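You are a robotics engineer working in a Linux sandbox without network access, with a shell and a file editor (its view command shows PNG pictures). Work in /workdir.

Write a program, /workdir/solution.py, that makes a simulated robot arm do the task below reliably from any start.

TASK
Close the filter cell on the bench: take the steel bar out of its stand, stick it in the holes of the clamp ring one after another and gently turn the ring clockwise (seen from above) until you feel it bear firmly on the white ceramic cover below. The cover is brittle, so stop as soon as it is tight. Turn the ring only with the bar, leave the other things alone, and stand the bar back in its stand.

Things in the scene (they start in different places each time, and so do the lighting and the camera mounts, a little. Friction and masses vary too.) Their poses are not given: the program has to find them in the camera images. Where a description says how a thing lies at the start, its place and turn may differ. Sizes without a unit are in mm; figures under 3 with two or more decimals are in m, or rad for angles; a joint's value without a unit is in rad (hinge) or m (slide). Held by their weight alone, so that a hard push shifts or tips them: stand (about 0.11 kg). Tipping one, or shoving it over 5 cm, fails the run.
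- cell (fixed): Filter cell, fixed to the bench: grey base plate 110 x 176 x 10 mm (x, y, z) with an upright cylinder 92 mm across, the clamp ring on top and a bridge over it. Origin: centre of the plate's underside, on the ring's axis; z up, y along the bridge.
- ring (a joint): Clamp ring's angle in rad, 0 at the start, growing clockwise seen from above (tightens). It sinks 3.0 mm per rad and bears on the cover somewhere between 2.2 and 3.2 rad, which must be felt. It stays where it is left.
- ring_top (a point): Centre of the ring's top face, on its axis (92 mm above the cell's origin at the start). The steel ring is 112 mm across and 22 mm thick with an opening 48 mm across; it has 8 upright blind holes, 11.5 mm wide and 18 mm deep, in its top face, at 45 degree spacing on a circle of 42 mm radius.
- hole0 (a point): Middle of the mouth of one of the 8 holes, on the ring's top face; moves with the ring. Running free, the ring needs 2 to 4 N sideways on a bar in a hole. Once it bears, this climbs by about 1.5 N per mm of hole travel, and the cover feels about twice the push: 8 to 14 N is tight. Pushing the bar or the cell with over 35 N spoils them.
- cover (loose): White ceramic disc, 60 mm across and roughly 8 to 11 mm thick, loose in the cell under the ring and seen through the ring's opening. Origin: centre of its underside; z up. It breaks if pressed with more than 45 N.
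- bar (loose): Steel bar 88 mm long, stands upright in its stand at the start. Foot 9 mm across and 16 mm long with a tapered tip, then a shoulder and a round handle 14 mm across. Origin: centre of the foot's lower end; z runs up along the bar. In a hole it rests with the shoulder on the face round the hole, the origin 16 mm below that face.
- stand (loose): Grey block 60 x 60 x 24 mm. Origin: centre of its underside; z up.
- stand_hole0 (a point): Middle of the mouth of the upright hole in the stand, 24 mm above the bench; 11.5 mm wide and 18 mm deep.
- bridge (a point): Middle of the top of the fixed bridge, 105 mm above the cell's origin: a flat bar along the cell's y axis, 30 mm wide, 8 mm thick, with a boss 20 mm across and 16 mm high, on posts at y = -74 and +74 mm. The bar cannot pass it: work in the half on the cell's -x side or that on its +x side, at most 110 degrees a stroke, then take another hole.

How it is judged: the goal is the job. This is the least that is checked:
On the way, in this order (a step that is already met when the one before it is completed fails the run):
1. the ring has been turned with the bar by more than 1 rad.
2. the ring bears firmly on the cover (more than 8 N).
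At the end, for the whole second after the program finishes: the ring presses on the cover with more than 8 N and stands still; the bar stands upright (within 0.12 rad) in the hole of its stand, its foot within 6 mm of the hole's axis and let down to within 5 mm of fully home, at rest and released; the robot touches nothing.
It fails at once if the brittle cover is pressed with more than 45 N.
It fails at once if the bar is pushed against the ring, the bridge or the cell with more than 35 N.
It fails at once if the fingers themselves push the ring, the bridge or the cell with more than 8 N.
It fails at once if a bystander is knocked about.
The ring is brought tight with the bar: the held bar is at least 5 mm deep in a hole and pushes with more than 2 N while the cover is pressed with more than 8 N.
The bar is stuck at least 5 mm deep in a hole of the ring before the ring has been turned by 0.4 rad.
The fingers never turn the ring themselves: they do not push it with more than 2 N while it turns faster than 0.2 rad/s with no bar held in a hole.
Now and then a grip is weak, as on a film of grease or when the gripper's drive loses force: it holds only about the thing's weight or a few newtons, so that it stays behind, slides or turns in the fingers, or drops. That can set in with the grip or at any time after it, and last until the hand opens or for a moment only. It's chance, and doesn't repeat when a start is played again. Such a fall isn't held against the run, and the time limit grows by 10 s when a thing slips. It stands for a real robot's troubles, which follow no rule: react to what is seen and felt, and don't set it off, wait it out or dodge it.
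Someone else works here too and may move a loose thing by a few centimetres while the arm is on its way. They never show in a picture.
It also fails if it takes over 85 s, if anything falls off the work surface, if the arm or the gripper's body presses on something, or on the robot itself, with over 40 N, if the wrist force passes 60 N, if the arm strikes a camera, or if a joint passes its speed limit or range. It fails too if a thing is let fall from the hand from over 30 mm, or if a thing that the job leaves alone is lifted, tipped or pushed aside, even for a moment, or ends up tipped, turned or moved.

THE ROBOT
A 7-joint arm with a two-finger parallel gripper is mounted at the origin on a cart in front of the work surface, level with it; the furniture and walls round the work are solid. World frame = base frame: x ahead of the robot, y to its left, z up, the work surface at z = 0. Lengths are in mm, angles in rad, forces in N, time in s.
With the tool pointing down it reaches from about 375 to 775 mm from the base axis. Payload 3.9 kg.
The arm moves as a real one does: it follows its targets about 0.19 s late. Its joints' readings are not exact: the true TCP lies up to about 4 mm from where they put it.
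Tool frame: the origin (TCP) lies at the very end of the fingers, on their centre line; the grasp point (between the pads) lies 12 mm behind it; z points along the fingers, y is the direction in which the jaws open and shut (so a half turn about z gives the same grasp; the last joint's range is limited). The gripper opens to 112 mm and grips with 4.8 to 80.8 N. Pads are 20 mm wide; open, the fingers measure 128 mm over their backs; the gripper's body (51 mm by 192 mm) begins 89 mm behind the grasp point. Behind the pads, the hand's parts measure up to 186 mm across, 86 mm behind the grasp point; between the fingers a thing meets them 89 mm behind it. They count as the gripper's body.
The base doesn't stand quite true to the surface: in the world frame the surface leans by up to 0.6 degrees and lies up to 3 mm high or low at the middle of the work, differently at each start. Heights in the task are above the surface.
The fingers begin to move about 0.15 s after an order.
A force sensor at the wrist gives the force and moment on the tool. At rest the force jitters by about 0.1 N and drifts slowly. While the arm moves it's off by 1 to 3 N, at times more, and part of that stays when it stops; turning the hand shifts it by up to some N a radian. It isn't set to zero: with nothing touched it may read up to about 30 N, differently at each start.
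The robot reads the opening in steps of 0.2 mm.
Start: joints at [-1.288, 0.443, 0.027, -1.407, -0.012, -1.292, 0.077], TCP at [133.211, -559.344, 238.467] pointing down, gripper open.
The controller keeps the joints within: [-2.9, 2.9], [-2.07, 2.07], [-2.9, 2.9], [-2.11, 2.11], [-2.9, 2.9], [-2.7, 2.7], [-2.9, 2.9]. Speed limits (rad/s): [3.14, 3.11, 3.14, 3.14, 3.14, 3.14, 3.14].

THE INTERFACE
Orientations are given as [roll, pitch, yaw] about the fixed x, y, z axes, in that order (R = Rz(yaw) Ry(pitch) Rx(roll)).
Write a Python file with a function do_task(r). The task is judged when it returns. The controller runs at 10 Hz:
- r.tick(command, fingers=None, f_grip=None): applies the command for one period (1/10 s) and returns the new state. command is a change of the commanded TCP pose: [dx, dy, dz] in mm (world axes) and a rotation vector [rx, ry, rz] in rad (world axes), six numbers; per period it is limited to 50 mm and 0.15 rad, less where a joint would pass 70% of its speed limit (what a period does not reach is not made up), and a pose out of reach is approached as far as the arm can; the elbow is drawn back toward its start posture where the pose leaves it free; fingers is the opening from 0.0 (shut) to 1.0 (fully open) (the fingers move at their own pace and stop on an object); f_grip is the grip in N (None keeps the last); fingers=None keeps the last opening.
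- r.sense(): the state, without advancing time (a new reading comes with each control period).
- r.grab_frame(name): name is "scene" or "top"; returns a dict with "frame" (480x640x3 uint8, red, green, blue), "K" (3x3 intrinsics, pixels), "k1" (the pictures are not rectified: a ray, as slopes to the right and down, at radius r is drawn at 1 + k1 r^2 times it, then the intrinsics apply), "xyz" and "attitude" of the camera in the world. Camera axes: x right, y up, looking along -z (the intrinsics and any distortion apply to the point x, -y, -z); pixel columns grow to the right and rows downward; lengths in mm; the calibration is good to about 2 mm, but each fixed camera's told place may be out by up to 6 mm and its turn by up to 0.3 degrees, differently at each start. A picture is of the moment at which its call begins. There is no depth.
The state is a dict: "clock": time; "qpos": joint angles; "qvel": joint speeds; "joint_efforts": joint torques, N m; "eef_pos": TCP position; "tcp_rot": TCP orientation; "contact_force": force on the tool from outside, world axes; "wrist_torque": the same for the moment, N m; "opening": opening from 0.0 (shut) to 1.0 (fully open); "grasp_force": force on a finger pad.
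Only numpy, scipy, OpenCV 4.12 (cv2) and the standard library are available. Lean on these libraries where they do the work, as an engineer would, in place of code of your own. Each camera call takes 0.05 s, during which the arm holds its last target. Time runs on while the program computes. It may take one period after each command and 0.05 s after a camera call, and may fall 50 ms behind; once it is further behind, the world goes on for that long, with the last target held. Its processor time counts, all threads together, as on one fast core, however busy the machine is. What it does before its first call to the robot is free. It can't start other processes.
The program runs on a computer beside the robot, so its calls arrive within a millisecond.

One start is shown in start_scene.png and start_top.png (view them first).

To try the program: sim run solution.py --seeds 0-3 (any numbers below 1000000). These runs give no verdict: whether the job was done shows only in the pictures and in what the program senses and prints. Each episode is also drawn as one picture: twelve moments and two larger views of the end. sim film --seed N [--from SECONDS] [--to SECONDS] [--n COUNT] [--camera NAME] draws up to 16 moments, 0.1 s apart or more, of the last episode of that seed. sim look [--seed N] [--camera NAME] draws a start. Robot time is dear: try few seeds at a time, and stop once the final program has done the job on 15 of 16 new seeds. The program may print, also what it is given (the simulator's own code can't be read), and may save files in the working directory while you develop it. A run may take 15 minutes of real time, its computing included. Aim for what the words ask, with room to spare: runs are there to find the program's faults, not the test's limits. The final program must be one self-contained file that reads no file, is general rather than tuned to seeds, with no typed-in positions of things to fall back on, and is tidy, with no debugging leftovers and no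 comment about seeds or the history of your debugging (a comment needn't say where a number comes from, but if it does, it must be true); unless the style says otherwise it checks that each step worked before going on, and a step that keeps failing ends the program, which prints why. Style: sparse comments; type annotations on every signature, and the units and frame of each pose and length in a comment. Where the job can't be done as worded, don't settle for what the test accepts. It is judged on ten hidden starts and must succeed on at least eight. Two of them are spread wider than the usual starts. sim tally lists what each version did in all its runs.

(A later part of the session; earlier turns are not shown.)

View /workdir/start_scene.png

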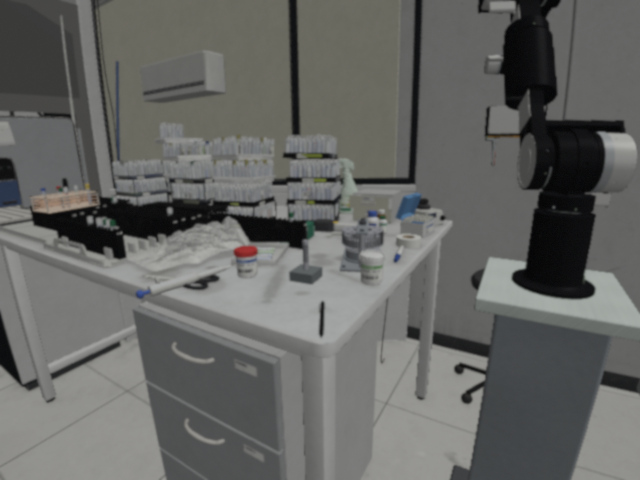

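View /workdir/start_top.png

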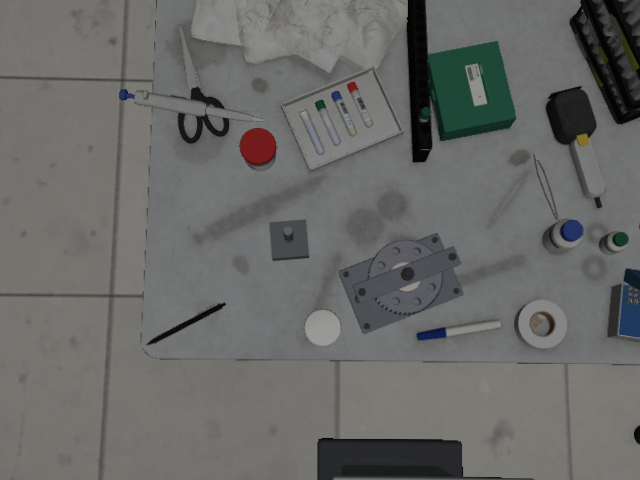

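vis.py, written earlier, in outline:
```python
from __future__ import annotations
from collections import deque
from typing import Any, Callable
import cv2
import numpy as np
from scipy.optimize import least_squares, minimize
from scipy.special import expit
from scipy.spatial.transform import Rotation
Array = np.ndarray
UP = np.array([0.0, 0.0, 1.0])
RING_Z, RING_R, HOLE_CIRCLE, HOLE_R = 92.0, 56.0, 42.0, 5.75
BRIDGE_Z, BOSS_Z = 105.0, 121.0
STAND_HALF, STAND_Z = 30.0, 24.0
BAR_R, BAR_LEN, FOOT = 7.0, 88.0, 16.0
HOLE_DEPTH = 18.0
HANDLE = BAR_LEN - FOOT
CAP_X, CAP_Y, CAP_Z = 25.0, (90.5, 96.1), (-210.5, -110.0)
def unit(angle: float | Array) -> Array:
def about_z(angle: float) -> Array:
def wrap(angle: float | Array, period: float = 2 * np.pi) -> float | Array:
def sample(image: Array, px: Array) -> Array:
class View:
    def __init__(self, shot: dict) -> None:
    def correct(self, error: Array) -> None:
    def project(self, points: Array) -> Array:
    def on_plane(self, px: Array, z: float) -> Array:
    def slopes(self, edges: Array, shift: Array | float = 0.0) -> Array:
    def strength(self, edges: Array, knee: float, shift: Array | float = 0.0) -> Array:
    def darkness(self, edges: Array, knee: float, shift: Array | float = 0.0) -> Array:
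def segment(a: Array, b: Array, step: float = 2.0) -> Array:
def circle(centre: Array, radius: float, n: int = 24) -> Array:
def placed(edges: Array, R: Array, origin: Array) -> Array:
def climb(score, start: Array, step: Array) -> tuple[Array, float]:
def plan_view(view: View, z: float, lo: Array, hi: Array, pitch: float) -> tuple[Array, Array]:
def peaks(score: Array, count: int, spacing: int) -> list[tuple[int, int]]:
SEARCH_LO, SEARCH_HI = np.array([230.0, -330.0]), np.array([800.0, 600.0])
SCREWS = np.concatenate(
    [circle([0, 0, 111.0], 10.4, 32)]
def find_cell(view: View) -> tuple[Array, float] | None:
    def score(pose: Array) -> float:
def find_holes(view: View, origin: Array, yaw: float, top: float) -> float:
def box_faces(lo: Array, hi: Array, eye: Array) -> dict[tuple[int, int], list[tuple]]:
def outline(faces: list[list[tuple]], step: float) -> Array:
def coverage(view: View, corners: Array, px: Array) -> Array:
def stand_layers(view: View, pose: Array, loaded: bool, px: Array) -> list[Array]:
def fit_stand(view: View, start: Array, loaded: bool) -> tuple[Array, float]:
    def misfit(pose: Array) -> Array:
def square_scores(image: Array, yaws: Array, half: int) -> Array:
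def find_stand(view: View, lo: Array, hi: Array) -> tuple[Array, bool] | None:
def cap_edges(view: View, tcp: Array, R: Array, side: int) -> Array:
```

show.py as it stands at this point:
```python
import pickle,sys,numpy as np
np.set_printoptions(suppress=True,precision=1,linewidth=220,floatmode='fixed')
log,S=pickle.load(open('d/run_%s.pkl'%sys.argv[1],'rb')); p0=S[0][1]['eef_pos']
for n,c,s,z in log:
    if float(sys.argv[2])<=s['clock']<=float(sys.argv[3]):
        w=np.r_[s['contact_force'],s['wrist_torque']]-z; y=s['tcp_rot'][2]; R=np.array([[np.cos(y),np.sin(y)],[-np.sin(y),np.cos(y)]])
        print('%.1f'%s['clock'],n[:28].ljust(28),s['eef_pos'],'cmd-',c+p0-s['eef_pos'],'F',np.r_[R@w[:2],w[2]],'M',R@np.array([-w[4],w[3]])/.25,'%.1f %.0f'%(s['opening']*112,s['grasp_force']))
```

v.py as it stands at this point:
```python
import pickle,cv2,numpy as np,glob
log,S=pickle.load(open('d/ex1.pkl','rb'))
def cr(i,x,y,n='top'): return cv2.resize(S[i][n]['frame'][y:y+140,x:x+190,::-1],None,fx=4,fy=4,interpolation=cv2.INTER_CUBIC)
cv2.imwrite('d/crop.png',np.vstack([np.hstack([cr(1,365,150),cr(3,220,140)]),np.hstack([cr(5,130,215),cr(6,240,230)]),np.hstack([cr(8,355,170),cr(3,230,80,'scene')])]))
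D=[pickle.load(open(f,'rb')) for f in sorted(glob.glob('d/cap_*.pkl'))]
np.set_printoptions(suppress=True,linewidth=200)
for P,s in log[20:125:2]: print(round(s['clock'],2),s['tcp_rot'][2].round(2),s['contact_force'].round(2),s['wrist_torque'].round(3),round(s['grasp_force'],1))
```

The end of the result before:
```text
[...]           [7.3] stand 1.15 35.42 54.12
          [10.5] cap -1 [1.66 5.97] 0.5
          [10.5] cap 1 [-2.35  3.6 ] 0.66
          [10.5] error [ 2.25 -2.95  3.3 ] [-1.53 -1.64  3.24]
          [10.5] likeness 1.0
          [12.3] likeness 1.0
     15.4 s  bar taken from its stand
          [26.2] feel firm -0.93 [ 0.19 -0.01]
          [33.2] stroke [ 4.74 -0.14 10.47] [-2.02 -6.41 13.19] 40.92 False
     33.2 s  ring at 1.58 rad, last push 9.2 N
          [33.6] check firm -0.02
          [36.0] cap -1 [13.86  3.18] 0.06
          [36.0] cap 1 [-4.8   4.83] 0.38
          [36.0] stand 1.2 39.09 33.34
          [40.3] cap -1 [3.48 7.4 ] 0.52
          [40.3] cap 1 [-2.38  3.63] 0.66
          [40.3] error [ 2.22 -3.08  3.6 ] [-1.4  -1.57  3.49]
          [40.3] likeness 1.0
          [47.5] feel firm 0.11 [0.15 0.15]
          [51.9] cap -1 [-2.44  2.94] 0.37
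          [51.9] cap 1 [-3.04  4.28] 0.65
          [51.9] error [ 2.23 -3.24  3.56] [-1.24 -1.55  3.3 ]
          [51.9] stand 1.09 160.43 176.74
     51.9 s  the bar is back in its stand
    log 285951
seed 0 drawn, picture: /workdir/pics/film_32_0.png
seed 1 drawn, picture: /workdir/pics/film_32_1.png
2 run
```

```bash
cd /workdir; python3 show.py 275018 0 7 | awk 'NR%2==0'; python3 show.py 285951 12 34
```

```text
0.7 glide<travel<run             [ 133.2 -559.0  237.8] cmd- [ 4.2  1.4 -0.2] F [ -5.7   4.9 -11.2] M [-0.9  0.3] 109.4 0
0.9 glide<travel<run             [ 139.1 -557.2  237.4] cmd- [29.6 10.8 -1.2] F [ -5.2   3.6 -11.9] M [-0.8 -0.1] 86.2 0
1.1 glide<travel<run             [ 174.1 -544.3  235.0] cmd- [49.5 22.9 -1.6] F [ -5.8   5.2 -11.5] M [-0.8  0.1] 61.3 0
1.3 glide<travel<run             [ 229.7 -518.3  232.8] cmd- [63.0 39.6 -3.1] F [ -5.6   3.6 -11.6] M [-0.7  0.1] 44.5 0
1.5 glide<travel<run             [ 298.4 -474.8  229.1] cmd- [66.9 58.7 -3.9] F [ -5.3   5.0 -11.9] M [-0.5  0.1] 44.0 0
1.7 glide<travel<run             [ 369.6 -412.0  224.7] cmd- [61.0 77.0 -4.4] F [ -2.9   7.7 -11.2] M [-0.4  0.4] 44.0 0
1.9 glide<travel<run             [ 430.9 -334.0  220.0] cmd- [49.3 93.4 -4.9] F [ -0.8   7.3 -10.5] M [-0.3  0.4] 44.0 0
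2.1 glide<travel<run             [ 476.4 -245.2  215.3] cmd- [ 33.2 104.1  -5.2] F [ -1.7   6.1 -10.3] M [-0.1  0.4] 44.0 0
2.3 glide<travel<run             [ 503.5 -149.5  210.6] cmd- [ 15.4 103.5  -5.2] F [ -0.0   8.1 -11.0] M [-0.0  0.5] 44.0 0
2.5 glide<travel<run             [511.9 -56.0 206.1] cmd- [ 0.9 92.2 -4.8] F [ -2.3   5.3 -10.9] M [0.0 0.5] 44.0 0
2.7 glide<travel<run             [505.5  24.8 202.1] cmd- [-6.6 74.5 -4.1] F [  2.3   6.5 -13.1] M [0.1 0.5] 44.0 0
2.9 glide<travel<run             [491.6  86.3 199.0] cmd- [-6.2 53.0 -3.2] F [  1.9   5.9 -11.1] M [0.2 0.5] 44.0 0
3.1 glide<travel<run             [479.1 125.4 197.1] cmd- [ 0.8 28.0 -2.1] F [  1.4   4.7 -11.4] M [0.1 0.4] 44.0 0
3.3 glide<travel<run             [473.5 138.8 196.4] cmd- [ 6.3 14.6 -1.4] F [  1.8   4.4 -11.5] M [0.1 0.3] 44.0 0
3.5 wait<settle<run              [470.8 138.2 195.8] cmd- [ 9.1 15.2 -0.8] F [  1.6   4.5 -11.7] M [0.0 0.2] 44.0 0
3.7 settle<run<do_task           [472.2 139.0 198.3] cmd- [ 7.7 14.4 -3.3] F [  1.8   4.2 -11.2] M [0.1 0.2] 44.0 0
3.9 settle<run<do_task           [472.8 139.5 197.4] cmd- [ 7.1 13.9 -2.4] F [  1.5   4.4 -11.7] M [0.1 0.2] 44.0 0
4.1 settle<run<do_task           [472.8 139.7 196.5] cmd- [ 8.1 14.7 -1.9] F [  1.6   3.9 -11.1] M [0.1 0.2] 44.0 0
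4.3 settle<run<do_task           [474.1 140.9 195.9] cmd- [ 7.8 14.5 -1.7] F [  1.6   4.3 -11.5] M [0.1 0.2] 44.0 0
4.5 settle<run<do_task           [474.8 141.7 195.5] cmd- [ 7.1 13.7 -1.3] F [  1.7   4.3 -11.6] M [0.1 0.1] 44.0 0
4.7 settle<run<do_task           [475.5 142.2 195.6] cmd- [ 8.4 15.2 -1.6] F [  1.7   3.9 -11.2] M [0.1 0.1] 44.0 0
4.9 settle<run<do_task           [477.0 143.7 195.4] cmd- [ 6.9 13.7 -1.4] F [  1.9   4.4 -11.4] M [0.1 0.2] 44.0 0
12.1 glide<take_from_stand<run    [535.0 325.6  65.9] cmd- [ 5.4 10.5 -5.9] F [ 0.1 -0.5 -0.5] M [ 0.1 -0.1] 44.0 0
12.2 wait<take_from_stand<run     [535.0 325.5  63.1] cmd- [ 5.4 10.5 -3.1] F [ 0.1 -0.2 -0.7] M [0.0 0.0] 44.0 0
12.3 wait<take_from_stand<run     [535.1 325.6  61.8] cmd- [ 5.3 10.4 -1.8] F [ 0.1 -0.2 -0.5] M [ 0.0 -0.0] 44.0 0
12.4 glide<grip_bar<take_from_sta [535.2 325.6  61.4] cmd- [ 5.2 10.5 -1.4] F [-0.2 -0.4  0.1] M [ 0.1 -0.0] 44.0 0
12.5 glide<grip_bar<take_from_sta [535.1 325.6  61.3] cmd- [ 5.3 10.5 -1.3] F [-0.1 -0.1  0.3] M [ 0.0 -0.0] 44.0 0
12.6 wait<settle<grip_bar         [534.9 325.4  61.1] cmd- [ 5.5 10.6 -1.1] F [ 0.1 -0.3  0.3] M [ 0.0 -0.0] 44.0 0
12.7 wait<settle<grip_bar         [534.7 325.3  61.0] cmd- [ 5.6 10.7 -1.0] F [-0.2 -0.1  0.3] M [ 0.1 -0.0] 44.0 0
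12.8 settle<grip_bar<take_from_st [534.6 325.2  60.8] cmd- [ 5.9 11.0 -0.8] F [ 0.1 -0.2  0.1] M [ 0.1 -0.0] 44.0 0
12.9 settle<grip_bar<take_from_st [534.4 325.1  60.6] cmd- [ 6.1 11.2 -0.6] F [ 0.0 -0.2  0.2] M [ 0.0 -0.0] 44.0 0
13.0 settle<grip_bar<take_from_st [534.2 325.1  60.4] cmd- [ 6.5 11.5 -0.3] F [-0.2 -0.4 -0.0] M [ 0.0 -0.0] 44.0 0
13.1 settle<grip_bar<take_from_st [534.0 325.1  60.2] cmd- [ 6.9 11.7  0.1] F [-0.3 -0.2 -0.2] M [-0.1 -0.0] 44.0 0
13.2 settle<grip_bar<take_from_st [534.7 325.7  60.5] cmd- [ 6.4 11.3 -0.1] F [-0.0 -0.7  0.4] M [0.0 0.0] 44.0 0
13.3 settle<grip_bar<take_from_st [535.6 326.5  61.0] cmd- [ 5.4 10.6 -0.6] F [ 0.5 -0.2 -0.1] M [ 0.0 -0.0] 44.0 0
13.4 settle<grip_bar<take_from_st [536.2 326.9  61.3] cmd- [ 4.9 10.2 -0.9] F [-0.1 -0.4 -0.2] M [ 0.0 -0.0] 44.0 0
13.5 settle<grip_bar<take_from_st [536.4 327.0  61.5] cmd- [ 4.6 10.0 -1.0] F [ 0.2 -0.2  0.1] M [ 0.0 -0.0] 44.0 0
13.6 settle<grip_bar<take_from_st [536.2 326.9  61.5] cmd- [ 4.5  9.9 -1.2] F [-0.1 -0.3 -0.2] M [ 0.0 -0.0] 44.0 0
13.7 settle<grip_bar<take_from_st [536.1 326.7  61.6] cmd- [ 4.4  9.9 -1.4] F [-0.2 -0.2 -0.3] M [ 0.0 -0.0] 44.0 0
13.8 settle<grip_bar<take_from_st [536.0 326.6  61.6] cmd- [ 4.3  9.9 -1.5] F [ 0.2 -0.4 -0.4] M [ 0.0 -0.0] 44.0 0
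13.9 settle<grip_bar<take_from_st [535.9 326.6  61.6] cmd- [ 4.2  9.8 -1.7] F [ 0.2 -0.2 -0.3] M [-0.0 -0.0] 44.0 0
14.0 settle<grip_bar<take_from_st [535.8 326.5  61.6] cmd- [ 4.1  9.7 -1.8] F [ 0.1 -0.3 -0.5] M [ 0.0 -0.0] 44.0 0
14.1 settle<grip_bar<take_from_st [535.7 326.5  61.7] cmd- [ 4.0  9.6 -2.0] F [ 0.1 -0.4 -0.4] M [ 0.0 -0.0] 44.0 0
14.2 settle<grip_bar<take_from_st [535.6 326.4  61.7] cmd- [ 3.9  9.6 -2.2] F [ 0.6 -0.5 -0.2] M [ 0.2 -0.0] 44.0 0
14.3 close<grip_bar<take_from_sta [534.7 325.8  61.1] cmd- [ 4.8 10.3 -1.6] F [-0.5  0.4  0.0] M [-0.1  0.0] 44.0 0
14.4 close<grip_bar<take_from_sta [534.0 325.3  60.7] cmd- [ 5.5 10.7 -1.2] F [-0.6  0.4 -0.2] M [-0.1  0.0] 41.2 0
14.5 close<grip_bar<take_from_sta [534.1 325.4  60.6] cmd- [ 5.5 10.7 -1.1] F [-0.3  0.5 -0.0] M [-0.1 -0.0] 30.5 0
14.6 close<grip_bar<take_from_sta [534.2 325.5  60.6] cmd- [ 5.4 10.6 -1.0] F [-0.3  0.4 -0.2] M [-0.1  0.0] 18.2 0
14.7 close<grip_bar<take_from_sta [534.1 325.5  60.6] cmd- [ 5.4 10.5 -1.0] F [-0.5  0.4  0.2] M [-0.2  0.2] 13.0 45
14.8 close<grip_bar<take_from_sta [534.1 325.5  60.6] cmd- [ 5.4 10.5 -1.1] F [-0.6  0.4 -0.3] M [-0.2  0.2] 13.0 45
14.9 feel_down<grip_bar<take_from [534.1 325.5  60.6] cmd- [ 5.6 10.6 -1.7] F [-0.3  0.5  0.3] M [-0.2  0.1] 13.0 45
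15.0 feel_down<grip_bar<take_from [534.3 325.6  60.6] cmd- [ 5.6 10.7 -2.3] F [-0.6 -0.0  0.2] M [-0.1  0.0] 13.0 45
15.1 feel_down<grip_bar<take_from [534.5 325.7  60.6] cmd- [ 5.6 10.7 -2.9] F [-0.6  0.3  0.1] M [-0.1  0.0] 13.0 45
15.2 feel_down<grip_bar<take_from [534.6 325.8  60.4] cmd- [ 5.6 10.7 -3.3] F [-0.7  1.0  7.4] M [-0.3  0.8] 13.0 45
15.3 feel_down<grip_bar<take_from [534.6 325.7  60.3] cmd- [ 5.6 10.8 -3.1] F [-0.8  1.5 13.2] M [-0.7  1.4] 13.0 45
15.4 feel_down<grip_bar<take_from [534.6 325.8  60.3] cmd- [ 5.6 10.8 -2.5] F [-1.0  1.3 14.6] M [-0.6  1.4] 13.0 45
15.5 glide<pull_out<tighten       [534.6 325.7  60.3] cmd- [ 5.7 10.9 -1.5] F [-0.6  1.1 13.7] M [-0.4  1.1] 13.0 45
15.6 glide<pull_out<tighten       [534.6 325.7  60.3] cmd- [ 5.7 10.9  0.9] F [-0.5  0.9 13.1] M [-0.1  0.9] 13.0 45
15.7 glide<pull_out<tighten       [534.6 325.8  60.4] cmd- [ 5.6 10.9  4.4] F [-1.0  0.8  9.7] M [-0.8  0.7] 13.0 45
15.8 glide<pull_out<tighten       [534.4 325.6  60.6] cmd- [ 5.8 11.0  8.2] F [ 0.5 -0.2  0.2] M [ 0.5 -0.2] 13.0 45
15.9 glide<pull_out<tighten       [532.9 324.8  61.5] cmd- [ 7.3 11.8 11.4] F [ 0.2  0.3 -0.9] M [ 0.4 -0.0] 13.0 45
16.0 glide<pull_out<tighten       [533.2 324.9  65.3] cmd- [ 7.0 11.7 11.0] F [-0.6  0.1  0.1] M [-0.1  0.0] 13.0 45
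16.1 glide<pull_out<tighten       [534.0 325.5  71.0] cmd- [ 6.2 11.1  7.8] F [-0.9 -0.0 -0.2] M [-0.1 -0.0] 13.0 45
16.2 glide<pull_out<tighten       [534.7 325.9  75.9] cmd- [ 5.6 10.7  3.9] F [-0.8  0.4  0.3] M [-0.1  0.0] 13.0 45
16.3 glide<pull_out<tighten       [534.9 326.1  79.0] cmd- [ 5.3 10.5  4.7] F [0.2 0.2 0.3] M [-0.0  0.0] 13.0 45
16.4 glide<pull_out<tighten       [534.8 326.0  81.9] cmd- [ 5.5 10.6 12.2] F [-0.4  0.2 -0.4] M [-0.1  0.0] 13.0 45
16.5 glide<pull_out<tighten       [534.6 325.9  88.1] cmd- [ 5.6 10.8 21.2] F [-0.8  0.6 -0.6] M [-0.1  0.0] 13.0 45
16.6 glide<pull_out<tighten       [534.8 325.7  99.2] cmd- [ 5.4 10.9 28.0] F [ 0.0 -0.3 -0.5] M [-0.1  0.0] 13.0 45
16.7 glide<pull_out<tighten       [535.3 325.6 114.5] cmd- [ 5.0 11.0 31.6] F [-0.3  0.5 -0.3] M [-0.1  0.0] 13.0 45
16.8 glide<pull_out<tighten       [535.7 325.4 132.1] cmd- [ 4.6 11.3 32.0] F [ 0.2  0.7 -0.8] M [-0.1 -0.0] 13.0 45
16.9 glide<pull_out<tighten       [535.9 325.0 150.2] cmd- [ 4.3 11.7 29.0] F [ 0.1 -0.7  0.9] M [-0.1  0.0] 13.0 45
17.0 glide<pull_out<tighten       [535.9 325.0 167.1] cmd- [ 4.3 11.6 22.6] F [-0.1 -0.2  0.8] M [-0.1  0.0] 13.0 45
17.1 glide<pull_out<tighten       [535.4 326.0 180.9] cmd- [ 4.8 10.6 12.7] F [-0.3 -0.0  0.6] M [-0.1 -0.0] 13.0 45
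17.2 glide<travel<tighten         [534.5 327.6 189.4] cmd- [7.2 4.8 4.1] F [0.0 0.7 0.2] M [-0.0  0.2] 13.0 45
17.3 glide<travel<tighten         [534.8 325.9 192.9] cmd- [10.9 -5.5  0.7] F [ 0.1  0.4 -0.1] M [0.1 0.3] 13.0 45
17.4 glide<travel<tighten         [538.2 319.6 194.7] cmd- [ 13.2 -17.7  -1.1] F [-0.4  0.6 -0.4] M [0.0 0.2] 13.0 45
17.5 glide<travel<tighten         [542.1 308.3 195.8] cmd- [ 15.5 -30.2  -2.3] F [1.3 0.6 0.2] M [0.3 0.3] 13.0 45
17.6 glide<travel<tighten         [546.2 288.6 195.3] cmd- [ 17.4 -38.1  -1.8] F [-0.1  1.5 -0.4] M [0.0 0.2] 13.0 45
17.7 glide<travel<tighten         [552.7 264.3 195.4] cmd- [ 16.0 -44.0  -1.9] F [ 1.6  0.4 -0.1] M [0.1 0.1] 13.0 45
17.8 glide<travel<tighten         [558.6 236.9 195.5] cmd- [ 13.7 -48.1  -2.0] F [ 0.5  0.2 -1.1] M [0.0 0.0] 13.0 45
17.9 glide<travel<tighten         [563.5 207.2 195.6] cmd- [ 10.6 -49.6  -2.0] F [ 0.9 -0.2 -0.0] M [ 0.0 -0.0] 13.0 45
18.0 glide<travel<tighten         [566.9 176.3 195.7] cmd- [  7.4 -48.4  -2.1] F [0.1 0.2 0.4] M [-0.0 -0.0] 13.0 45
18.1 glide<travel<tighten         [568.7 145.8 195.7] cmd- [  4.4 -44.7  -2.2] F [ 0.2 -0.9  0.6] M [-0.1 -0.1] 13.0 45
18.2 glide<travel<tighten         [568.8 116.9 195.7] cmd- [  2.3 -38.6  -2.2] F [-0.1 -0.8  1.1] M [-0.2 -0.2] 13.0 45
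18.3 glide<travel<tighten         [567.7  91.0 195.8] cmd- [  1.2 -30.3  -2.3] F [ 0.6 -0.5 -0.2] M [-0.2 -0.2] 13.0 45
18.4 glide<travel<tighten         [565.8  69.2 195.9] cmd- [  1.3 -19.8  -2.4] F [-1.0 -0.9  0.2] M [-0.3 -0.2] 13.0 45
18.5 glide<travel<tighten         [563.9  52.6 195.8] cmd- [ 2.5 -7.3 -2.3] F [-0.8 -0.1  0.9] M [-0.3 -0.2] 13.0 45
18.6 glide<travel<tighten         [562.5  42.1 195.4] cmd- [ 4.0  3.2 -4.7] F [-0.6 -0.3  0.4] M [-0.4 -0.1] 13.0 45
18.7 glide<travel<tighten         [561.8  37.6 193.9] cmd- [ 4.6  7.7 -9.4] F [-0.9 -0.7  0.2] M [-0.2 -0.1] 13.0 45
18.8 glide<travel<tighten         [561.7  36.3 191.3] cmd- [  4.7   9.0 -13.0] F [-0.6 -0.2  0.2] M [-0.1  0.0] 13.0 45
18.9 glide<travel<tighten         [561.9  35.7 188.3] cmd- [  4.6   9.7 -12.8] F [-0.6 -0.2  0.7] M [-0.1 -0.0] 13.0 45
19.0 wait<settle<tighten          [561.7  35.2 183.9] cmd- [ 4.8 10.1 -8.3] F [-0.5  0.1  0.1] M [-0.1  0.0] 13.0 45
19.1 wait<settle<tighten          [561.3  34.5 180.2] cmd- [ 5.2 10.8 -4.6] F [-0.7  0.0 -0.4] M [-0.1  0.0] 13.0 45
19.2 settle<tighten<run           [561.2  33.9 178.4] cmd- [ 5.3 11.4 -2.8] F [-0.4 -0.2  0.3] M [-0.1 -0.0] 13.0 45
19.3 settle<tighten<run           [561.1  33.5 177.6] cmd- [ 5.4 11.9 -2.0] F [-0.3 -0.5  0.2] M [-0.2 -0.1] 13.0 45
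19.4 settle<tighten<run           [561.1  34.3 177.2] cmd- [ 5.3 11.0 -1.6] F [-0.2 -0.2  0.1] M [-0.1  0.0] 13.0 45
19.5 settle<tighten<run           [561.1  35.2 176.9] cmd- [ 5.4 10.1 -1.3] F [-0.4 -0.2  0.2] M [-0.1  0.0] 13.0 45
19.6 settle<tighten<run           [561.1  35.2 176.7] cmd- [ 5.3 10.1 -1.2] F [-0.5 -0.0  0.2] M [-0.1 -0.0] 13.0 45
19.7 wait<tighten<run             [561.1  35.1 176.6] cmd- [ 5.3 10.3 -1.1] F [-0.6  0.1  0.3] M [-0.1  0.0] 13.0 45
19.8 feel_down<insert<tighten     [561.2  35.0 176.5] cmd- [ 5.3 10.3 -2.1] F [-0.0 -0.1 -0.0] M [ 0.0 -0.0] 13.0 45
19.9 feel_down<insert<tighten     [561.2  34.9 176.2] cmd- [ 5.2 10.3 -2.9] F [-0.1 -0.1  0.1] M [ 0.0 -0.0] 13.0 45
20.0 feel_down<insert<tighten     [561.3  34.9 175.7] cmd- [ 5.1 10.3 -3.4] F [-0.0  0.0 -0.1] M [0.0 0.0] 13.0 45
20.1 feel_down<insert<tighten     [561.3  34.7 174.6] cmd- [ 5.1 10.4 -3.5] F [ 0.1  0.3 -0.2] M [-0.0  0.0] 13.0 45
20.2 feel_down<insert<tighten     [561.1  34.7 173.2] cmd- [ 5.2 10.4 -3.2] F [0.2 0.4 0.0] M [-0.0  0.0] 13.0 45
20.3 feel_down<insert<tighten     [561.1  34.7 172.1] cmd- [ 5.2 10.4 -3.2] F [ 0.1  0.0 -0.4] M [-0.0 -0.0] 13.0 45
20.4 feel_down<insert<tighten     [561.1  34.7 171.0] cmd- [ 5.2 10.4 -3.2] F [ 0.5  0.0 -0.4] M [-0.0  0.0] 13.0 45
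20.5 feel_down<insert<tighten     [561.1  34.7 169.9] cmd- [ 5.2 10.4 -3.2] F [0.2 0.0 0.0] M [-0.0  0.0] 13.0 45
20.6 feel_down<insert<tighten     [561.1  34.7 168.9] cmd- [ 5.2 10.4 -3.2] F [-0.3 -0.2 -0.1] M [-0.0 -0.0] 13.0 45
20.7 feel_down<insert<tighten     [561.1  34.8 167.8] cmd- [ 5.2 10.4 -3.2] F [-0.1 -0.3  0.3] M [-0.0 -0.0] 13.0 45
20.8 feel_down<insert<tighten     [561.1  34.7 166.7] cmd- [ 5.2 10.5 -3.3] F [-0.2 -0.2  0.1] M [ 0.0 -0.0] 13.0 45
20.9 feel_down<insert<tighten     [561.1  34.7 165.6] cmd- [ 5.2 10.5 -3.3] F [-0.3  0.0 -0.3] M [-0.0 -0.0] 13.0 45
21.0 feel_down<insert<tighten     [561.1  34.8 164.5] cmd- [ 5.2 10.5 -3.3] F [ 0.1 -0.2  0.1] M [-0.0  0.0] 13.0 45
21.1 feel_down<insert<tighten     [561.1  34.8 163.4] cmd- [ 5.2 10.4 -3.3] F [ 0.1 -0.1 -0.1] M [-0.0  0.0] 13.0 45
21.2 feel_down<insert<tighten     [561.1  34.8 162.3] cmd- [ 5.2 10.4 -3.3] F [ 0.1 -0.2 -0.1] M [-0.0 -0.0] 13.0 45
21.3 feel_down<insert<tighten     [561.1  34.7 161.2] cmd- [ 5.2 10.5 -3.2] F [-0.0  0.1  0.0] M [ 0.0 -0.0] 13.0 45
21.4 feel_down<insert<tighten     [561.1  34.8 160.1] cmd- [ 5.2 10.5 -3.2] F [0.3 0.0 0.3] M [0.0 0.0] 13.0 45
21.5 feel_down<insert<tighten     [561.1  34.8 159.0] cmd- [ 5.2 10.4 -3.3] F [ 0.1  0.3 -0.0] M [ 0.0 -0.1] 13.0 45
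21.6 feel_down<insert<tighten     [561.1  34.8 157.9] cmd- [ 5.2 10.4 -3.3] F [0.1 0.1 0.1] M [ 0.0 -0.0] 13.0 45
21.7 feel_down<insert<tighten     [561.1  34.8 156.8] cmd- [ 5.2 10.4 -3.2] F [0.0 0.0 0.3] M [0.0 0.0] 13.0 45
21.8 feel_down<insert<tighten     [561.1  34.8 155.7] cmd- [ 5.2 10.4 -3.2] F [ 0.5 -0.0  0.3] M [0.0 0.1] 13.0 45
21.9 feel_down<insert<tighten     [561.1  34.7 154.6] cmd- [ 5.2 10.5 -3.3] F [-0.0  0.3  0.2] M [ 0.1 -0.0] 13.0 45
22.0 feel_down<insert<tighten     [561.1  34.7 153.5] cmd- [ 5.2 10.5 -3.2] F [ 0.0  0.2 -0.3] M [ 0.0 -0.0] 13.0 45
22.1 feel_down<insert<tighten     [561.1  34.8 152.4] cmd- [ 5.2 10.4 -3.3] F [ 0.4  0.1 -0.2] M [-0.0  0.0] 13.0 45
22.2 feel_down<insert<tighten     [561.1  34.7 151.3] cmd- [ 5.2 10.5 -3.3] F [ 0.3 -0.0  0.1] M [0.0 0.0] 13.0 45
22.3 feel_down<insert<tighten     [561.1  34.8 150.2] cmd- [ 5.2 10.4 -3.2] F [ 0.1 -0.4  0.1] M [-0.0 -0.0] 13.0 45
22.4 feel_down<insert<tighten     [561.1  34.8 149.1] cmd- [ 5.2 10.4 -2.8] F [ 0.1 -0.0  0.0] M [ 0.0 -0.0] 13.0 45
22.5 feel_down<insert<tighten     [561.1  34.8 148.2] cmd- [ 5.2 10.4 -2.5] F [-0.1 -0.0  0.2] M [0.0 0.0] 13.0 45
22.6 feel_down<insert<tighten     [561.1  34.8 147.5] cmd- [ 5.2 10.4 -2.4] F [0.3 0.1 0.3] M [0.0 0.0] 13.0 45
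22.7 feel_down<insert<tighten     [561.1  34.8 146.9] cmd- [ 5.2 10.4 -2.3] F [0.1 0.1 0.1] M [0.0 0.0] 13.0 45
22.8 feel_down<insert<tighten     [561.1  34.8 146.2] cmd- [ 5.2 10.4 -2.3] F [ 0.3 -0.1  0.2] M [0.0 0.0] 13.0 45
22.9 feel_down<insert<tighten     [561.1  34.7 145.7] cmd- [ 5.2 10.5 -2.3] F [ 0.5 -0.0  0.2] M [0.0 0.0] 13.0 45
23.0 feel_down<insert<tighten     [561.1  34.7 145.1] cmd- [ 5.2 10.5 -2.3] F [0.5 0.2 0.2] M [0.0 0.0] 13.0 45
23.1 feel_down<insert<tighten     [561.1  34.8 144.4] cmd- [ 5.2 10.4 -2.3] F [0.3 0.3 0.1] M [0.0 0.0] 13.0 45
23.2 feel_down<insert<tighten     [561.1  34.8 143.8] cmd- [ 5.2 10.5 -2.3] F [ 0.5 -0.2  0.1] M [0.0 0.0] 13.0 45
23.3 feel_down<insert<tighten     [561.1  34.8 143.3] cmd- [ 5.2 10.4 -2.3] F [0.2 0.1 0.2] M [ 0.0 -0.0] 13.0 45
23.4 feel_down<insert<tighten     [561.1  34.8 142.6] cmd- [ 5.2 10.4 -2.3] F [0.4 0.0 0.2] M [-0.0  0.0] 13.0 45
23.5 feel_down<insert<tighten     [561.1  34.8 142.0] cmd- [ 5.2 10.4 -2.3] F [ 0.4 -0.1 -0.0] M [ 0.0 -0.0] 13.0 45
23.6 feel_down<insert<tighten     [561.1  34.8 141.4] cmd- [ 5.2 10.4 -2.3] F [ 0.3 -0.0  0.2] M [0.0 0.0] 13.0 45
23.7 feel_down<insert<tighten     [561.1  34.8 140.9] cmd- [ 5.2 10.4 -2.3] F [ 0.1 -0.0 -0.1] M [ 0.0 -0.0] 13.0 45
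23.8 feel_down<insert<tighten     [561.1  34.8 140.2] cmd- [ 5.2 10.4 -2.3] F [ 0.1 -0.2  0.1] M [0.0 0.0] 13.0 45
23.9 feel_down<insert<tighten     [561.1  34.8 139.6] cmd- [ 5.2 10.4 -2.3] F [ 0.1 -0.1 -0.0] M [-0.0  0.0] 13.0 45
24.0 feel_down<insert<tighten     [561.1  34.8 139.0] cmd- [ 5.2 10.4 -2.3] F [ 0.5  0.2 -0.2] M [-0.0 -0.0] 13.0 45
24.1 feel_down<insert<tighten     [561.1  34.8 138.4] cmd- [ 5.2 10.4 -2.3] F [ 0.2 -0.1 -0.2] M [-0.0 -0.0] 13.0 45
24.2 feel_down<insert<tighten     [561.1  34.8 137.8] cmd- [ 5.2 10.4 -2.3] F [0.3 0.3 0.1] M [-0.0 -0.0] 13.0 45
24.3 feel_down<insert<tighten     [561.1  34.8 137.3] cmd- [ 5.2 10.4 -2.3] F [-0.1 -0.2 -0.0] M [0.0 0.0] 13.0 45
24.4 feel_down<insert<tighten     [561.1  34.8 136.6] cmd- [ 5.2 10.4 -2.3] F [ 0.2  0.2 -0.1] M [-0.0  0.0] 13.0 45
24.5 feel_down<insert<tighten     [561.1  34.8 136.0] cmd- [ 5.2 10.4 -2.3] F [ 0.5  0.1 -0.3] M [ 0.0 -0.0] 13.0 45
24.6 feel_down<insert<tighten     [561.1  34.8 135.4] cmd- [ 5.2 10.4 -2.3] F [ 0.3  0.1 -0.2] M [0.0 0.0] 13.0 45
24.7 feel_down<insert<tighten     [561.1  34.7 134.8] cmd- [ 5.2 10.4 -2.3] F [ 0.5  0.3 -0.0] M [0.0 0.0] 13.0 45
24.8 feel_down<insert<tighten     [561.1  34.8 134.2] cmd- [ 5.2 10.4 -2.3] F [ 0.3  0.2 -0.0] M [-0.0  0.0] 13.0 45
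24.9 feel_down<insert<tighten     [561.1  34.8 133.6] cmd- [ 5.2 10.4 -2.3] F [0.3 0.1 0.0] M [0.0 0.0] 13.0 45
25.0 feel_down<insert<tighten     [561.1  34.8 133.0] cmd- [ 5.2 10.4 -2.3] F [ 0.2 -0.3 -0.0] M [ 0.0 -0.0] 13.0 45
25.1 feel_down<insert<tighten     [561.1  34.8 132.5] cmd- [ 5.2 10.4 -2.3] F [ 0.4 -0.2  0.1] M [-0.0  0.0] 13.0 45
25.2 feel_down<insert<tighten     [561.1  34.8 131.8] cmd- [ 5.2 10.4 -2.3] F [0.5 0.1 0.1] M [0.0 0.0] 13.0 45
25.3 feel_down<insert<tighten     [561.1  34.7 131.3] cmd- [ 5.2 10.5 -2.3] F [ 0.5 -0.1  0.3] M [0.0 0.0] 13.0 45
25.4 feel_down<insert<tighten     [561.1  34.8 130.6] cmd- [ 5.2 10.4 -2.3] F [0.2 0.3 0.1] M [0.0 0.0] 13.0 45
25.5 feel_down<insert<tighten     [561.1  34.8 130.0] cmd- [ 5.2 10.4 -2.3] F [ 0.3  0.2 -0.3] M [0.0 0.0] 13.0 45
25.6 feel_down<insert<tighten     [561.1  34.8 129.4] cmd- [ 5.2 10.4 -2.3] F [ 0.4  0.0 -0.1] M [-0.0  0.0] 13.0 45
25.7 feel_down<insert<tighten     [561.1  34.8 128.8] cmd- [ 5.2 10.4 -2.3] F [ 0.5 -0.1 -0.2] M [0.0 0.0] 13.0 45
25.8 feel_down<insert<tighten     [561.1  34.8 128.4] cmd- [ 5.2 10.5 -2.4] F [0.2 0.7 3.9] M [-0.2  0.7] 13.0 45
25.9 feel_down<insert<tighten     [561.2  34.8 128.3] cmd- [ 5.1 10.4 -2.6] F [-0.3  1.4  6.2] M [-0.8  1.6] 13.0 45
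26.0 feel_down<insert<tighten     [561.3  34.8 128.1] cmd- [ 4.9 10.4 -2.5] F [-0.5  1.7 10.5] M [-1.0  1.9] 13.0 45
26.1 feel_down<insert<tighten     [561.3  34.8 128.1] cmd- [ 4.6 10.4 -2.0] F [-0.7  1.7 12.1] M [-1.1  2.1] 13.0 45
26.2 feel_down<insert<tighten     [561.3  34.8 128.1] cmd- [ 4.4 10.4 -1.4] F [-0.5  1.5 12.8] M [-0.9  1.9] 13.0 45
26.3 ease_up<stroke<tighten       [561.3  34.7 128.1] cmd- [ 4.4 10.5  2.6] F [-0.5  1.4 13.0] M [-0.9  1.8] 13.0 45
26.4 ease_up<stroke<tighten       [561.2  34.7 128.0] cmd- [ 4.2 10.5  2.6] F [-0.6  1.5 12.9] M [-0.9  1.8] 13.0 45
26.5 ease_up<stroke<tighten       [561.2  34.7 128.1] cmd- [ 4.1 10.5  3.5] F [ 0.4  0.5 12.4] M [-0.1  0.8] 13.0 45
26.6 ease_up<stroke<tighten       [561.0  34.6 128.1] cmd- [ 4.2 10.6  4.1] F [ 1.6 -0.1 11.7] M [1.3 0.3] 13.0 45
26.7 ease_up<stroke<tighten       [560.9  34.6 128.1] cmd- [ 4.2 10.7  4.7] F [ 2.1 -0.7 11.4] M [ 1.9 -0.6] 13.0 45
26.8 ease_up<stroke<tighten       [560.7  34.5 128.1] cmd- [ 4.3 10.8  5.4] F [ 2.5 -1.6 11.0] M [ 2.6 -1.4] 13.0 45
26.9 ease_up<stroke<tighten       [560.6  34.4 128.2] cmd- [ 4.5 10.9  5.9] F [ 3.1 -2.3  5.2] M [ 3.0 -2.3] 13.0 45
27.0 ease_up<stroke<tighten       [559.3  34.2 128.6] cmd- [ 5.7 11.2  6.2] F [ 2.1 -3.4 -1.3] M [ 1.8 -3.7] 13.0 45
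27.1 ease_up<stroke<tighten       [558.6  34.2 129.9] cmd- [ 6.5 11.3  4.9] F [ 2.3 -2.9 -3.5] M [ 2.6 -3.2] 13.0 45
27.2 ease_up<stroke<tighten       [558.6  34.2 132.3] cmd- [ 6.4 11.2  2.5] F [ 1.8 -2.2 -2.2] M [ 1.8 -2.2] 13.0 45
27.3 stroke<tighten<run           [558.8  34.5 134.0] cmd- [ 6.9 11.0  0.4] F [ 0.3 -2.3 -1.4] M [ 0.1 -2.5] 13.0 45
27.4 stroke<tighten<run           [559.1  34.6 134.9] cmd- [ 7.5 10.4 -1.1] F [ 0.0 -0.8 -0.6] M [-0.3 -0.9] 13.0 45
27.5 stroke<tighten<run           [560.1  34.8 135.7] cmd- [ 7.7  9.4 -2.7] F [-0.1 -0.1  0.1] M [-0.1  0.1] 13.0 45
27.6 stroke<tighten<run           [562.1  34.6 137.0] cmd- [ 7.1  8.1 -5.0] F [0.8 0.2 0.4] M [0.1 0.0] 13.0 45
27.7 stroke<tighten<run           [563.0  33.4 137.4] cmd- [ 7.4  7.5 -6.4] F [0.9 4.8 0.8] M [0.7 4.7] 13.0 45
27.8 stroke<tighten<run           [564.5  31.8 136.9] cmd- [ 7.1  7.2 -7.0] F [0.2 3.6 2.8] M [0.4 3.8] 13.0 45
27.9 stroke<tighten<run           [565.6  30.0 136.0] cmd- [ 7.1  7.1 -7.2] F [0.2 3.6 2.1] M [0.4 3.9] 13.0 45
28.0 stroke<tighten<run           [566.6  28.3 134.9] cmd- [ 7.1  6.9 -7.3] F [1.0 3.4 2.6] M [0.4 4.0] 13.0 45
28.1 stroke<tighten<run           [567.5  26.5 133.8] cmd- [ 7.2  6.7 -7.2] F [1.4 3.4 2.6] M [0.4 4.0] 13.0 45
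28.2 stroke<tighten<run           [568.3  24.6 132.7] cmd- [ 7.3  6.7 -6.9] F [1.3 3.8 2.5] M [0.3 4.0] 13.0 45
28.3 stroke<tighten<run           [569.0  22.7 131.8] cmd- [ 7.4  6.6 -6.6] F [0.8 2.8 2.4] M [0.2 4.1] 13.0 45
28.4 stroke<tighten<run           [569.9  20.7 131.0] cmd- [ 7.3  6.5 -6.2] F [0.2 3.0 2.5] M [-0.1  4.2] 13.0 45
28.5 stroke<tighten<run           [570.8  18.7 130.3] cmd- [ 7.2  6.5 -5.9] F [0.8 3.0 3.3] M [-0.5  4.2] 13.0 45
28.6 stroke<tighten<run           [571.7  16.7 129.8] cmd- [ 6.9  6.4 -5.6] F [-0.6  3.2  2.4] M [-1.0  4.2] 13.0 45
28.7 stroke<tighten<run           [572.5  14.6 129.4] cmd- [ 6.5  6.4 -5.3] F [-0.7  3.3  2.7] M [-1.5  4.3] 13.0 45
28.8 stroke<tighten<run           [573.2  12.6 129.1] cmd- [ 6.0  6.2 -5.1] F [-0.6  3.4  2.0] M [-1.9  4.3] 13.0 45
28.9 stroke<tighten<run           [573.8  10.5 129.0] cmd- [ 5.5  6.1 -5.0] F [-1.4  3.0  1.9] M [-2.2  4.3] 13.0 45
29.0 stroke<tighten<run           [574.2   8.5 128.8] cmd- [ 5.0  6.0 -4.9] F [-0.7  3.1  1.6] M [-2.4  4.3] 13.0 45
29.1 stroke<tighten<run           [574.3   6.4 128.7] cmd- [ 4.5  5.9 -4.7] F [-0.3  3.4  0.6] M [-2.1  4.3] 13.0 45
29.2 stroke<tighten<run           [574.3   4.4 128.6] cmd- [ 4.1  5.8 -4.7] F [-1.0  3.4 -0.6] M [-1.3  4.3] 13.0 45
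29.3 stroke<tighten<run           [574.1   2.3 128.5] cmd- [ 3.8  5.7 -4.7] F [ 0.6  2.6 -1.5] M [-0.3  4.4] 13.0 45
29.4 stroke<tighten<run           [573.8   0.2 128.4] cmd- [ 3.6  5.7 -4.6] F [ 2.3  3.6 -2.4] M [0.7 4.5] 13.0 45
29.5 stroke<tighten<run           [573.4  -1.9 128.4] cmd- [ 3.4  5.7 -4.7] F [ 2.5  3.4 -2.7] M [1.0 4.4] 13.0 45
29.6 stroke<tighten<run           [572.9  -4.0 128.5] cmd- [ 3.2  5.9 -4.9] F [ 2.6  3.0 -2.4] M [0.8 4.4] 13.0 45
29.7 stroke<tighten<run           [572.4  -6.0 128.5] cmd- [ 2.9  5.8 -5.1] F [ 2.1  3.2 -2.2] M [0.4 4.4] 13.0 45
29.8 stroke<tighten<run           [571.9  -8.0 128.6] cmd- [ 2.6  5.8 -5.4] F [ 1.4  3.1 -2.9] M [-0.2  4.5] 13.0 45
29.9 stroke<tighten<run           [571.4  -9.9 128.8] cmd- [ 2.0  5.8 -5.8] F [ 1.1  2.3 -2.5] M [-0.9  4.5] 13.0 45
30.0 stroke<tighten<run           [571.0 -11.7 129.1] cmd- [ 1.3  5.7 -6.4] F [ 0.9  3.3 -2.5] M [-1.4  4.4] 13.0 45
30.1 stroke<tighten<run           [570.6 -13.4 129.4] cmd- [ 0.4  5.7 -7.2] F [ 0.1  3.1 -2.1] M [-1.7  4.4] 13.0 45
30.2 stroke<tighten<run           [569.8 -15.2 129.2] cmd- [-0.3  5.9 -7.5] F [0.2 3.7 0.1] M [-1.9  4.5] 13.0 45
30.3 stroke<tighten<run           [568.8 -17.2 128.9] cmd- [-0.9  6.4 -7.6] F [0.6 3.3 2.2] M [-1.7  4.2] 13.0 45
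30.4 stroke<tighten<run           [567.7 -19.1 128.2] cmd- [-1.5  6.8 -7.5] F [1.8 3.6 2.0] M [-0.9  4.2] 13.0 45
30.5 stroke<tighten<run           [566.4 -20.9 127.5] cmd- [-1.5  7.7 -7.1] F [2.2 2.6 2.3] M [-0.3  4.2] 13.0 45
30.6 stroke<tighten<run           [564.9 -22.4 126.5] cmd- [-1.0  8.6 -6.3] F [2.7 2.7 3.1] M [-0.0  4.0] 13.0 45
30.7 stroke<tighten<run           [563.5 -23.3 125.3] cmd- [-0.3  9.2 -5.2] F [2.4 2.5 2.0] M [0.5 3.6] 13.0 45
30.8 stroke<tighten<run           [562.1 -23.6 123.8] cmd- [ 0.7  9.2 -3.4] F [4.1 2.4 7.6] M [1.6 4.0] 13.0 45
30.9 wait<stroke<tighten          [561.6 -23.8 123.5] cmd- [ 1.1  9.4 -3.2] F [ 5.8  2.5 13.1] M [2.9 3.3] 13.0 45
31.0 wait<stroke<tighten          [561.2 -24.3 123.6] cmd- [ 1.6  9.9 -3.2] F [5.5 2.8 9.4] M [2.8 4.1] 13.0 45
31.1 wait<stroke<tighten          [560.7 -24.6 123.5] cmd- [ 2.1 10.2 -3.2] F [ 5.5  2.6 10.4] M [3.2 3.6] 13.0 45
31.2 wait<stroke<tighten          [560.6 -24.6 123.5] cmd- [ 2.1 10.2 -3.2] F [ 5.6  2.4 10.6] M [3.3 3.4] 13.0 45
31.3 glide<stroke<tighten         [560.7 -24.6 123.5] cmd- [ 3.0 11.1 -3.2] F [ 5.6  2.3 10.4] M [3.4 3.2] 13.0 45
31.4 glide<stroke<tighten         [560.8 -24.5 123.5] cmd- [ 3.8 11.9 -3.2] F [ 5.4  0.7 11.4] M [3.0 1.5] 13.0 45
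31.5 wait<settle<stroke           [561.1 -24.5 123.4] cmd- [ 3.5 11.9 -3.1] F [ 4.0 -2.2 13.9] M [ 1.5 -1.5] 13.0 45
31.6 wait<settle<stroke           [561.3 -24.4 123.4] cmd- [ 3.3 11.8 -3.1] F [ 3.3 -3.4 14.6] M [ 0.9 -2.7] 13.0 45
31.7 settle<stroke<tighten        [561.3 -24.4 123.4] cmd- [ 3.4 12.0 -3.0] F [ 3.5 -3.7 14.4] M [ 1.1 -2.8] 13.0 45
31.8 settle<stroke<tighten        [561.3 -24.4 123.4] cmd- [ 3.5 12.2 -3.0] F [ 3.7 -3.7 14.3] M [ 1.4 -2.9] 13.0 45
31.9 settle<stroke<tighten        [561.3 -24.4 123.4] cmd- [ 3.6 12.4 -3.0] F [ 4.1 -3.6 13.8] M [ 1.8 -3.0] 13.0 45
32.0 settle<stroke<tighten        [561.2 -24.3 123.4] cmd- [ 3.8 12.5 -3.0] F [ 4.3 -3.8 13.6] M [ 2.1 -3.1] 13.0 45
32.1 settle<stroke<tighten        [561.3 -24.3 123.4] cmd- [ 3.8 12.6 -3.0] F [ 4.7 -4.0 13.2] M [ 2.4 -3.3] 13.0 45
32.2 settle<stroke<tighten        [561.2 -24.3 123.5] cmd- [ 4.0 12.8 -3.0] F [ 4.8 -4.4 13.3] M [ 2.6 -3.5] 13.0 45
32.3 settle<stroke<tighten        [561.3 -24.2 123.5] cmd- [ 4.1 12.9 -3.0] F [ 5.0 -4.7 13.3] M [ 2.8 -3.7] 13.0 45
32.4 settle<stroke<tighten        [561.3 -24.2 123.4] cmd- [ 4.2 13.0 -2.9] F [ 5.0 -4.7 13.3] M [ 3.0 -4.0] 13.0 45
32.5 settle<stroke<tighten        [561.3 -24.1 123.4] cmd- [ 4.3 13.1 -2.9] F [ 5.1 -5.0 13.1] M [ 3.1 -4.3] 13.0 45
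32.6 settle<stroke<tighten        [561.3 -24.1 123.4] cmd- [ 4.3 13.2 -2.9] F [ 5.2 -5.3 13.1] M [ 3.2 -4.6] 13.0 45
32.7 settle<stroke<tighten        [561.3 -24.1 123.4] cmd- [ 4.4 13.3 -2.9] F [ 5.3 -5.5 13.3] M [ 3.2 -4.8] 13.0 45
32.8 settle<stroke<tighten        [561.3 -24.1 123.4] cmd- [ 4.5 13.4 -2.9] F [ 5.4 -5.5 13.3] M [ 3.3 -5.0] 13.0 45
32.9 settle<stroke<tighten        [561.3 -24.0 123.4] cmd- [ 4.6 13.5 -2.8] F [ 5.6 -6.0 13.2] M [ 3.3 -5.3] 13.0 45
33.0 settle<stroke<tighten        [561.4 -24.0 123.4] cmd- [ 4.7 13.6 -2.8] F [ 5.6 -6.3 13.4] M [ 3.4 -5.6] 13.0 45
33.1 settle<stroke<tighten        [561.4 -24.0 123.4] cmd- [ 4.7 13.7 -2.8] F [ 5.4 -6.5 13.2] M [ 3.4 -5.8] 13.0 45
33.2 wait<stroke<tighten          [561.4 -23.9 123.4] cmd- [ 4.7 13.7 -2.8] F [ 5.6 -6.4 13.2] M [ 3.5 -5.7] 13.0 45
33.3 feel_down<check_grip<tighten [561.4 -23.9 123.5] cmd- [ 4.7 13.7 -3.4] F [0.3 0.1 0.0] M [ 0.2 -0.0] 13.0 45
33.4 feel_down<check_grip<tighten [561.4 -23.9 123.4] cmd- [ 4.8 13.8 -4.0] F [0.3 0.1 2.1] M [0.3 0.1] 13.0 45
33.5 feel_down<check_grip<tighten [561.5 -23.9 123.4] cmd- [ 4.8 13.9 -4.4] F [0.3 0.3 4.7] M [0.3 0.2] 13.0 45
33.6 feel_down<check_grip<tighten [561.5 -23.9 123.3] cmd- [ 4.9 14.0 -4.6] F [0.1 0.1 7.2] M [0.1 0.0] 13.0 45
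33.7 glide<pull_out<put_back      [561.6 -23.9 123.3] cmd- [ 4.8 14.0 -3.5] F [ 0.1 -0.1  8.3] M [-0.2 -0.4] 13.0 45
33.8 glide<pull_out<put_back      [561.5 -23.9 123.3] cmd- [ 4.8 14.0 -1.0] F [ 0.2 -0.4  4.2] M [ 0.0 -0.6] 13.0 45
33.9 glide<pull_out<put_back      [561.6 -23.6 123.6] cmd- [ 4.7 13.7  2.4] F [ 0.4 -0.0 -5.7] M [0.3 0.3] 13.0 45
```

```bash
cd /workdir; cat > ov.py <<'E'
import pickle,sys
from vis import *
log,S=pickle.load(open('d/run_%s.pkl'%sys.argv[1],'rb'))
ims=[]
for n,s,f in S[1:]:
    if n!='top': continue
    v=View(f); im=f['frame'][...,::-1].copy()
    R=Rotation.from_euler('xyz',s['tcp_rot']).as_matrix()
    px=np.stack(np.meshgrid(np.arange(0,640,8),np.arange(0,480,8)),-1).reshape(-1,2)
    for p,q in zip(px,v.on_plane(px,24)):
        if hidden_margin(v,s['eef_pos'],s['tcp_rot'][2],q)<0: cv2.circle(im,p,1,(0,0,255),-1)
    cv2.putText(im,'%.1f'%s['clock'],(5,20),0,.7,(0,255,255),2); ims.append(im)
ims=ims[:9]
while len(ims)%3: ims.append(ims[0]*0)
cv2.imwrite('d/crop.png',np.vstack([np.hstack(ims[i:i+3]) for i in range(0,len(ims),3)]))
E
python3 ov.py 285951
```

View /workdir/d/crop.png

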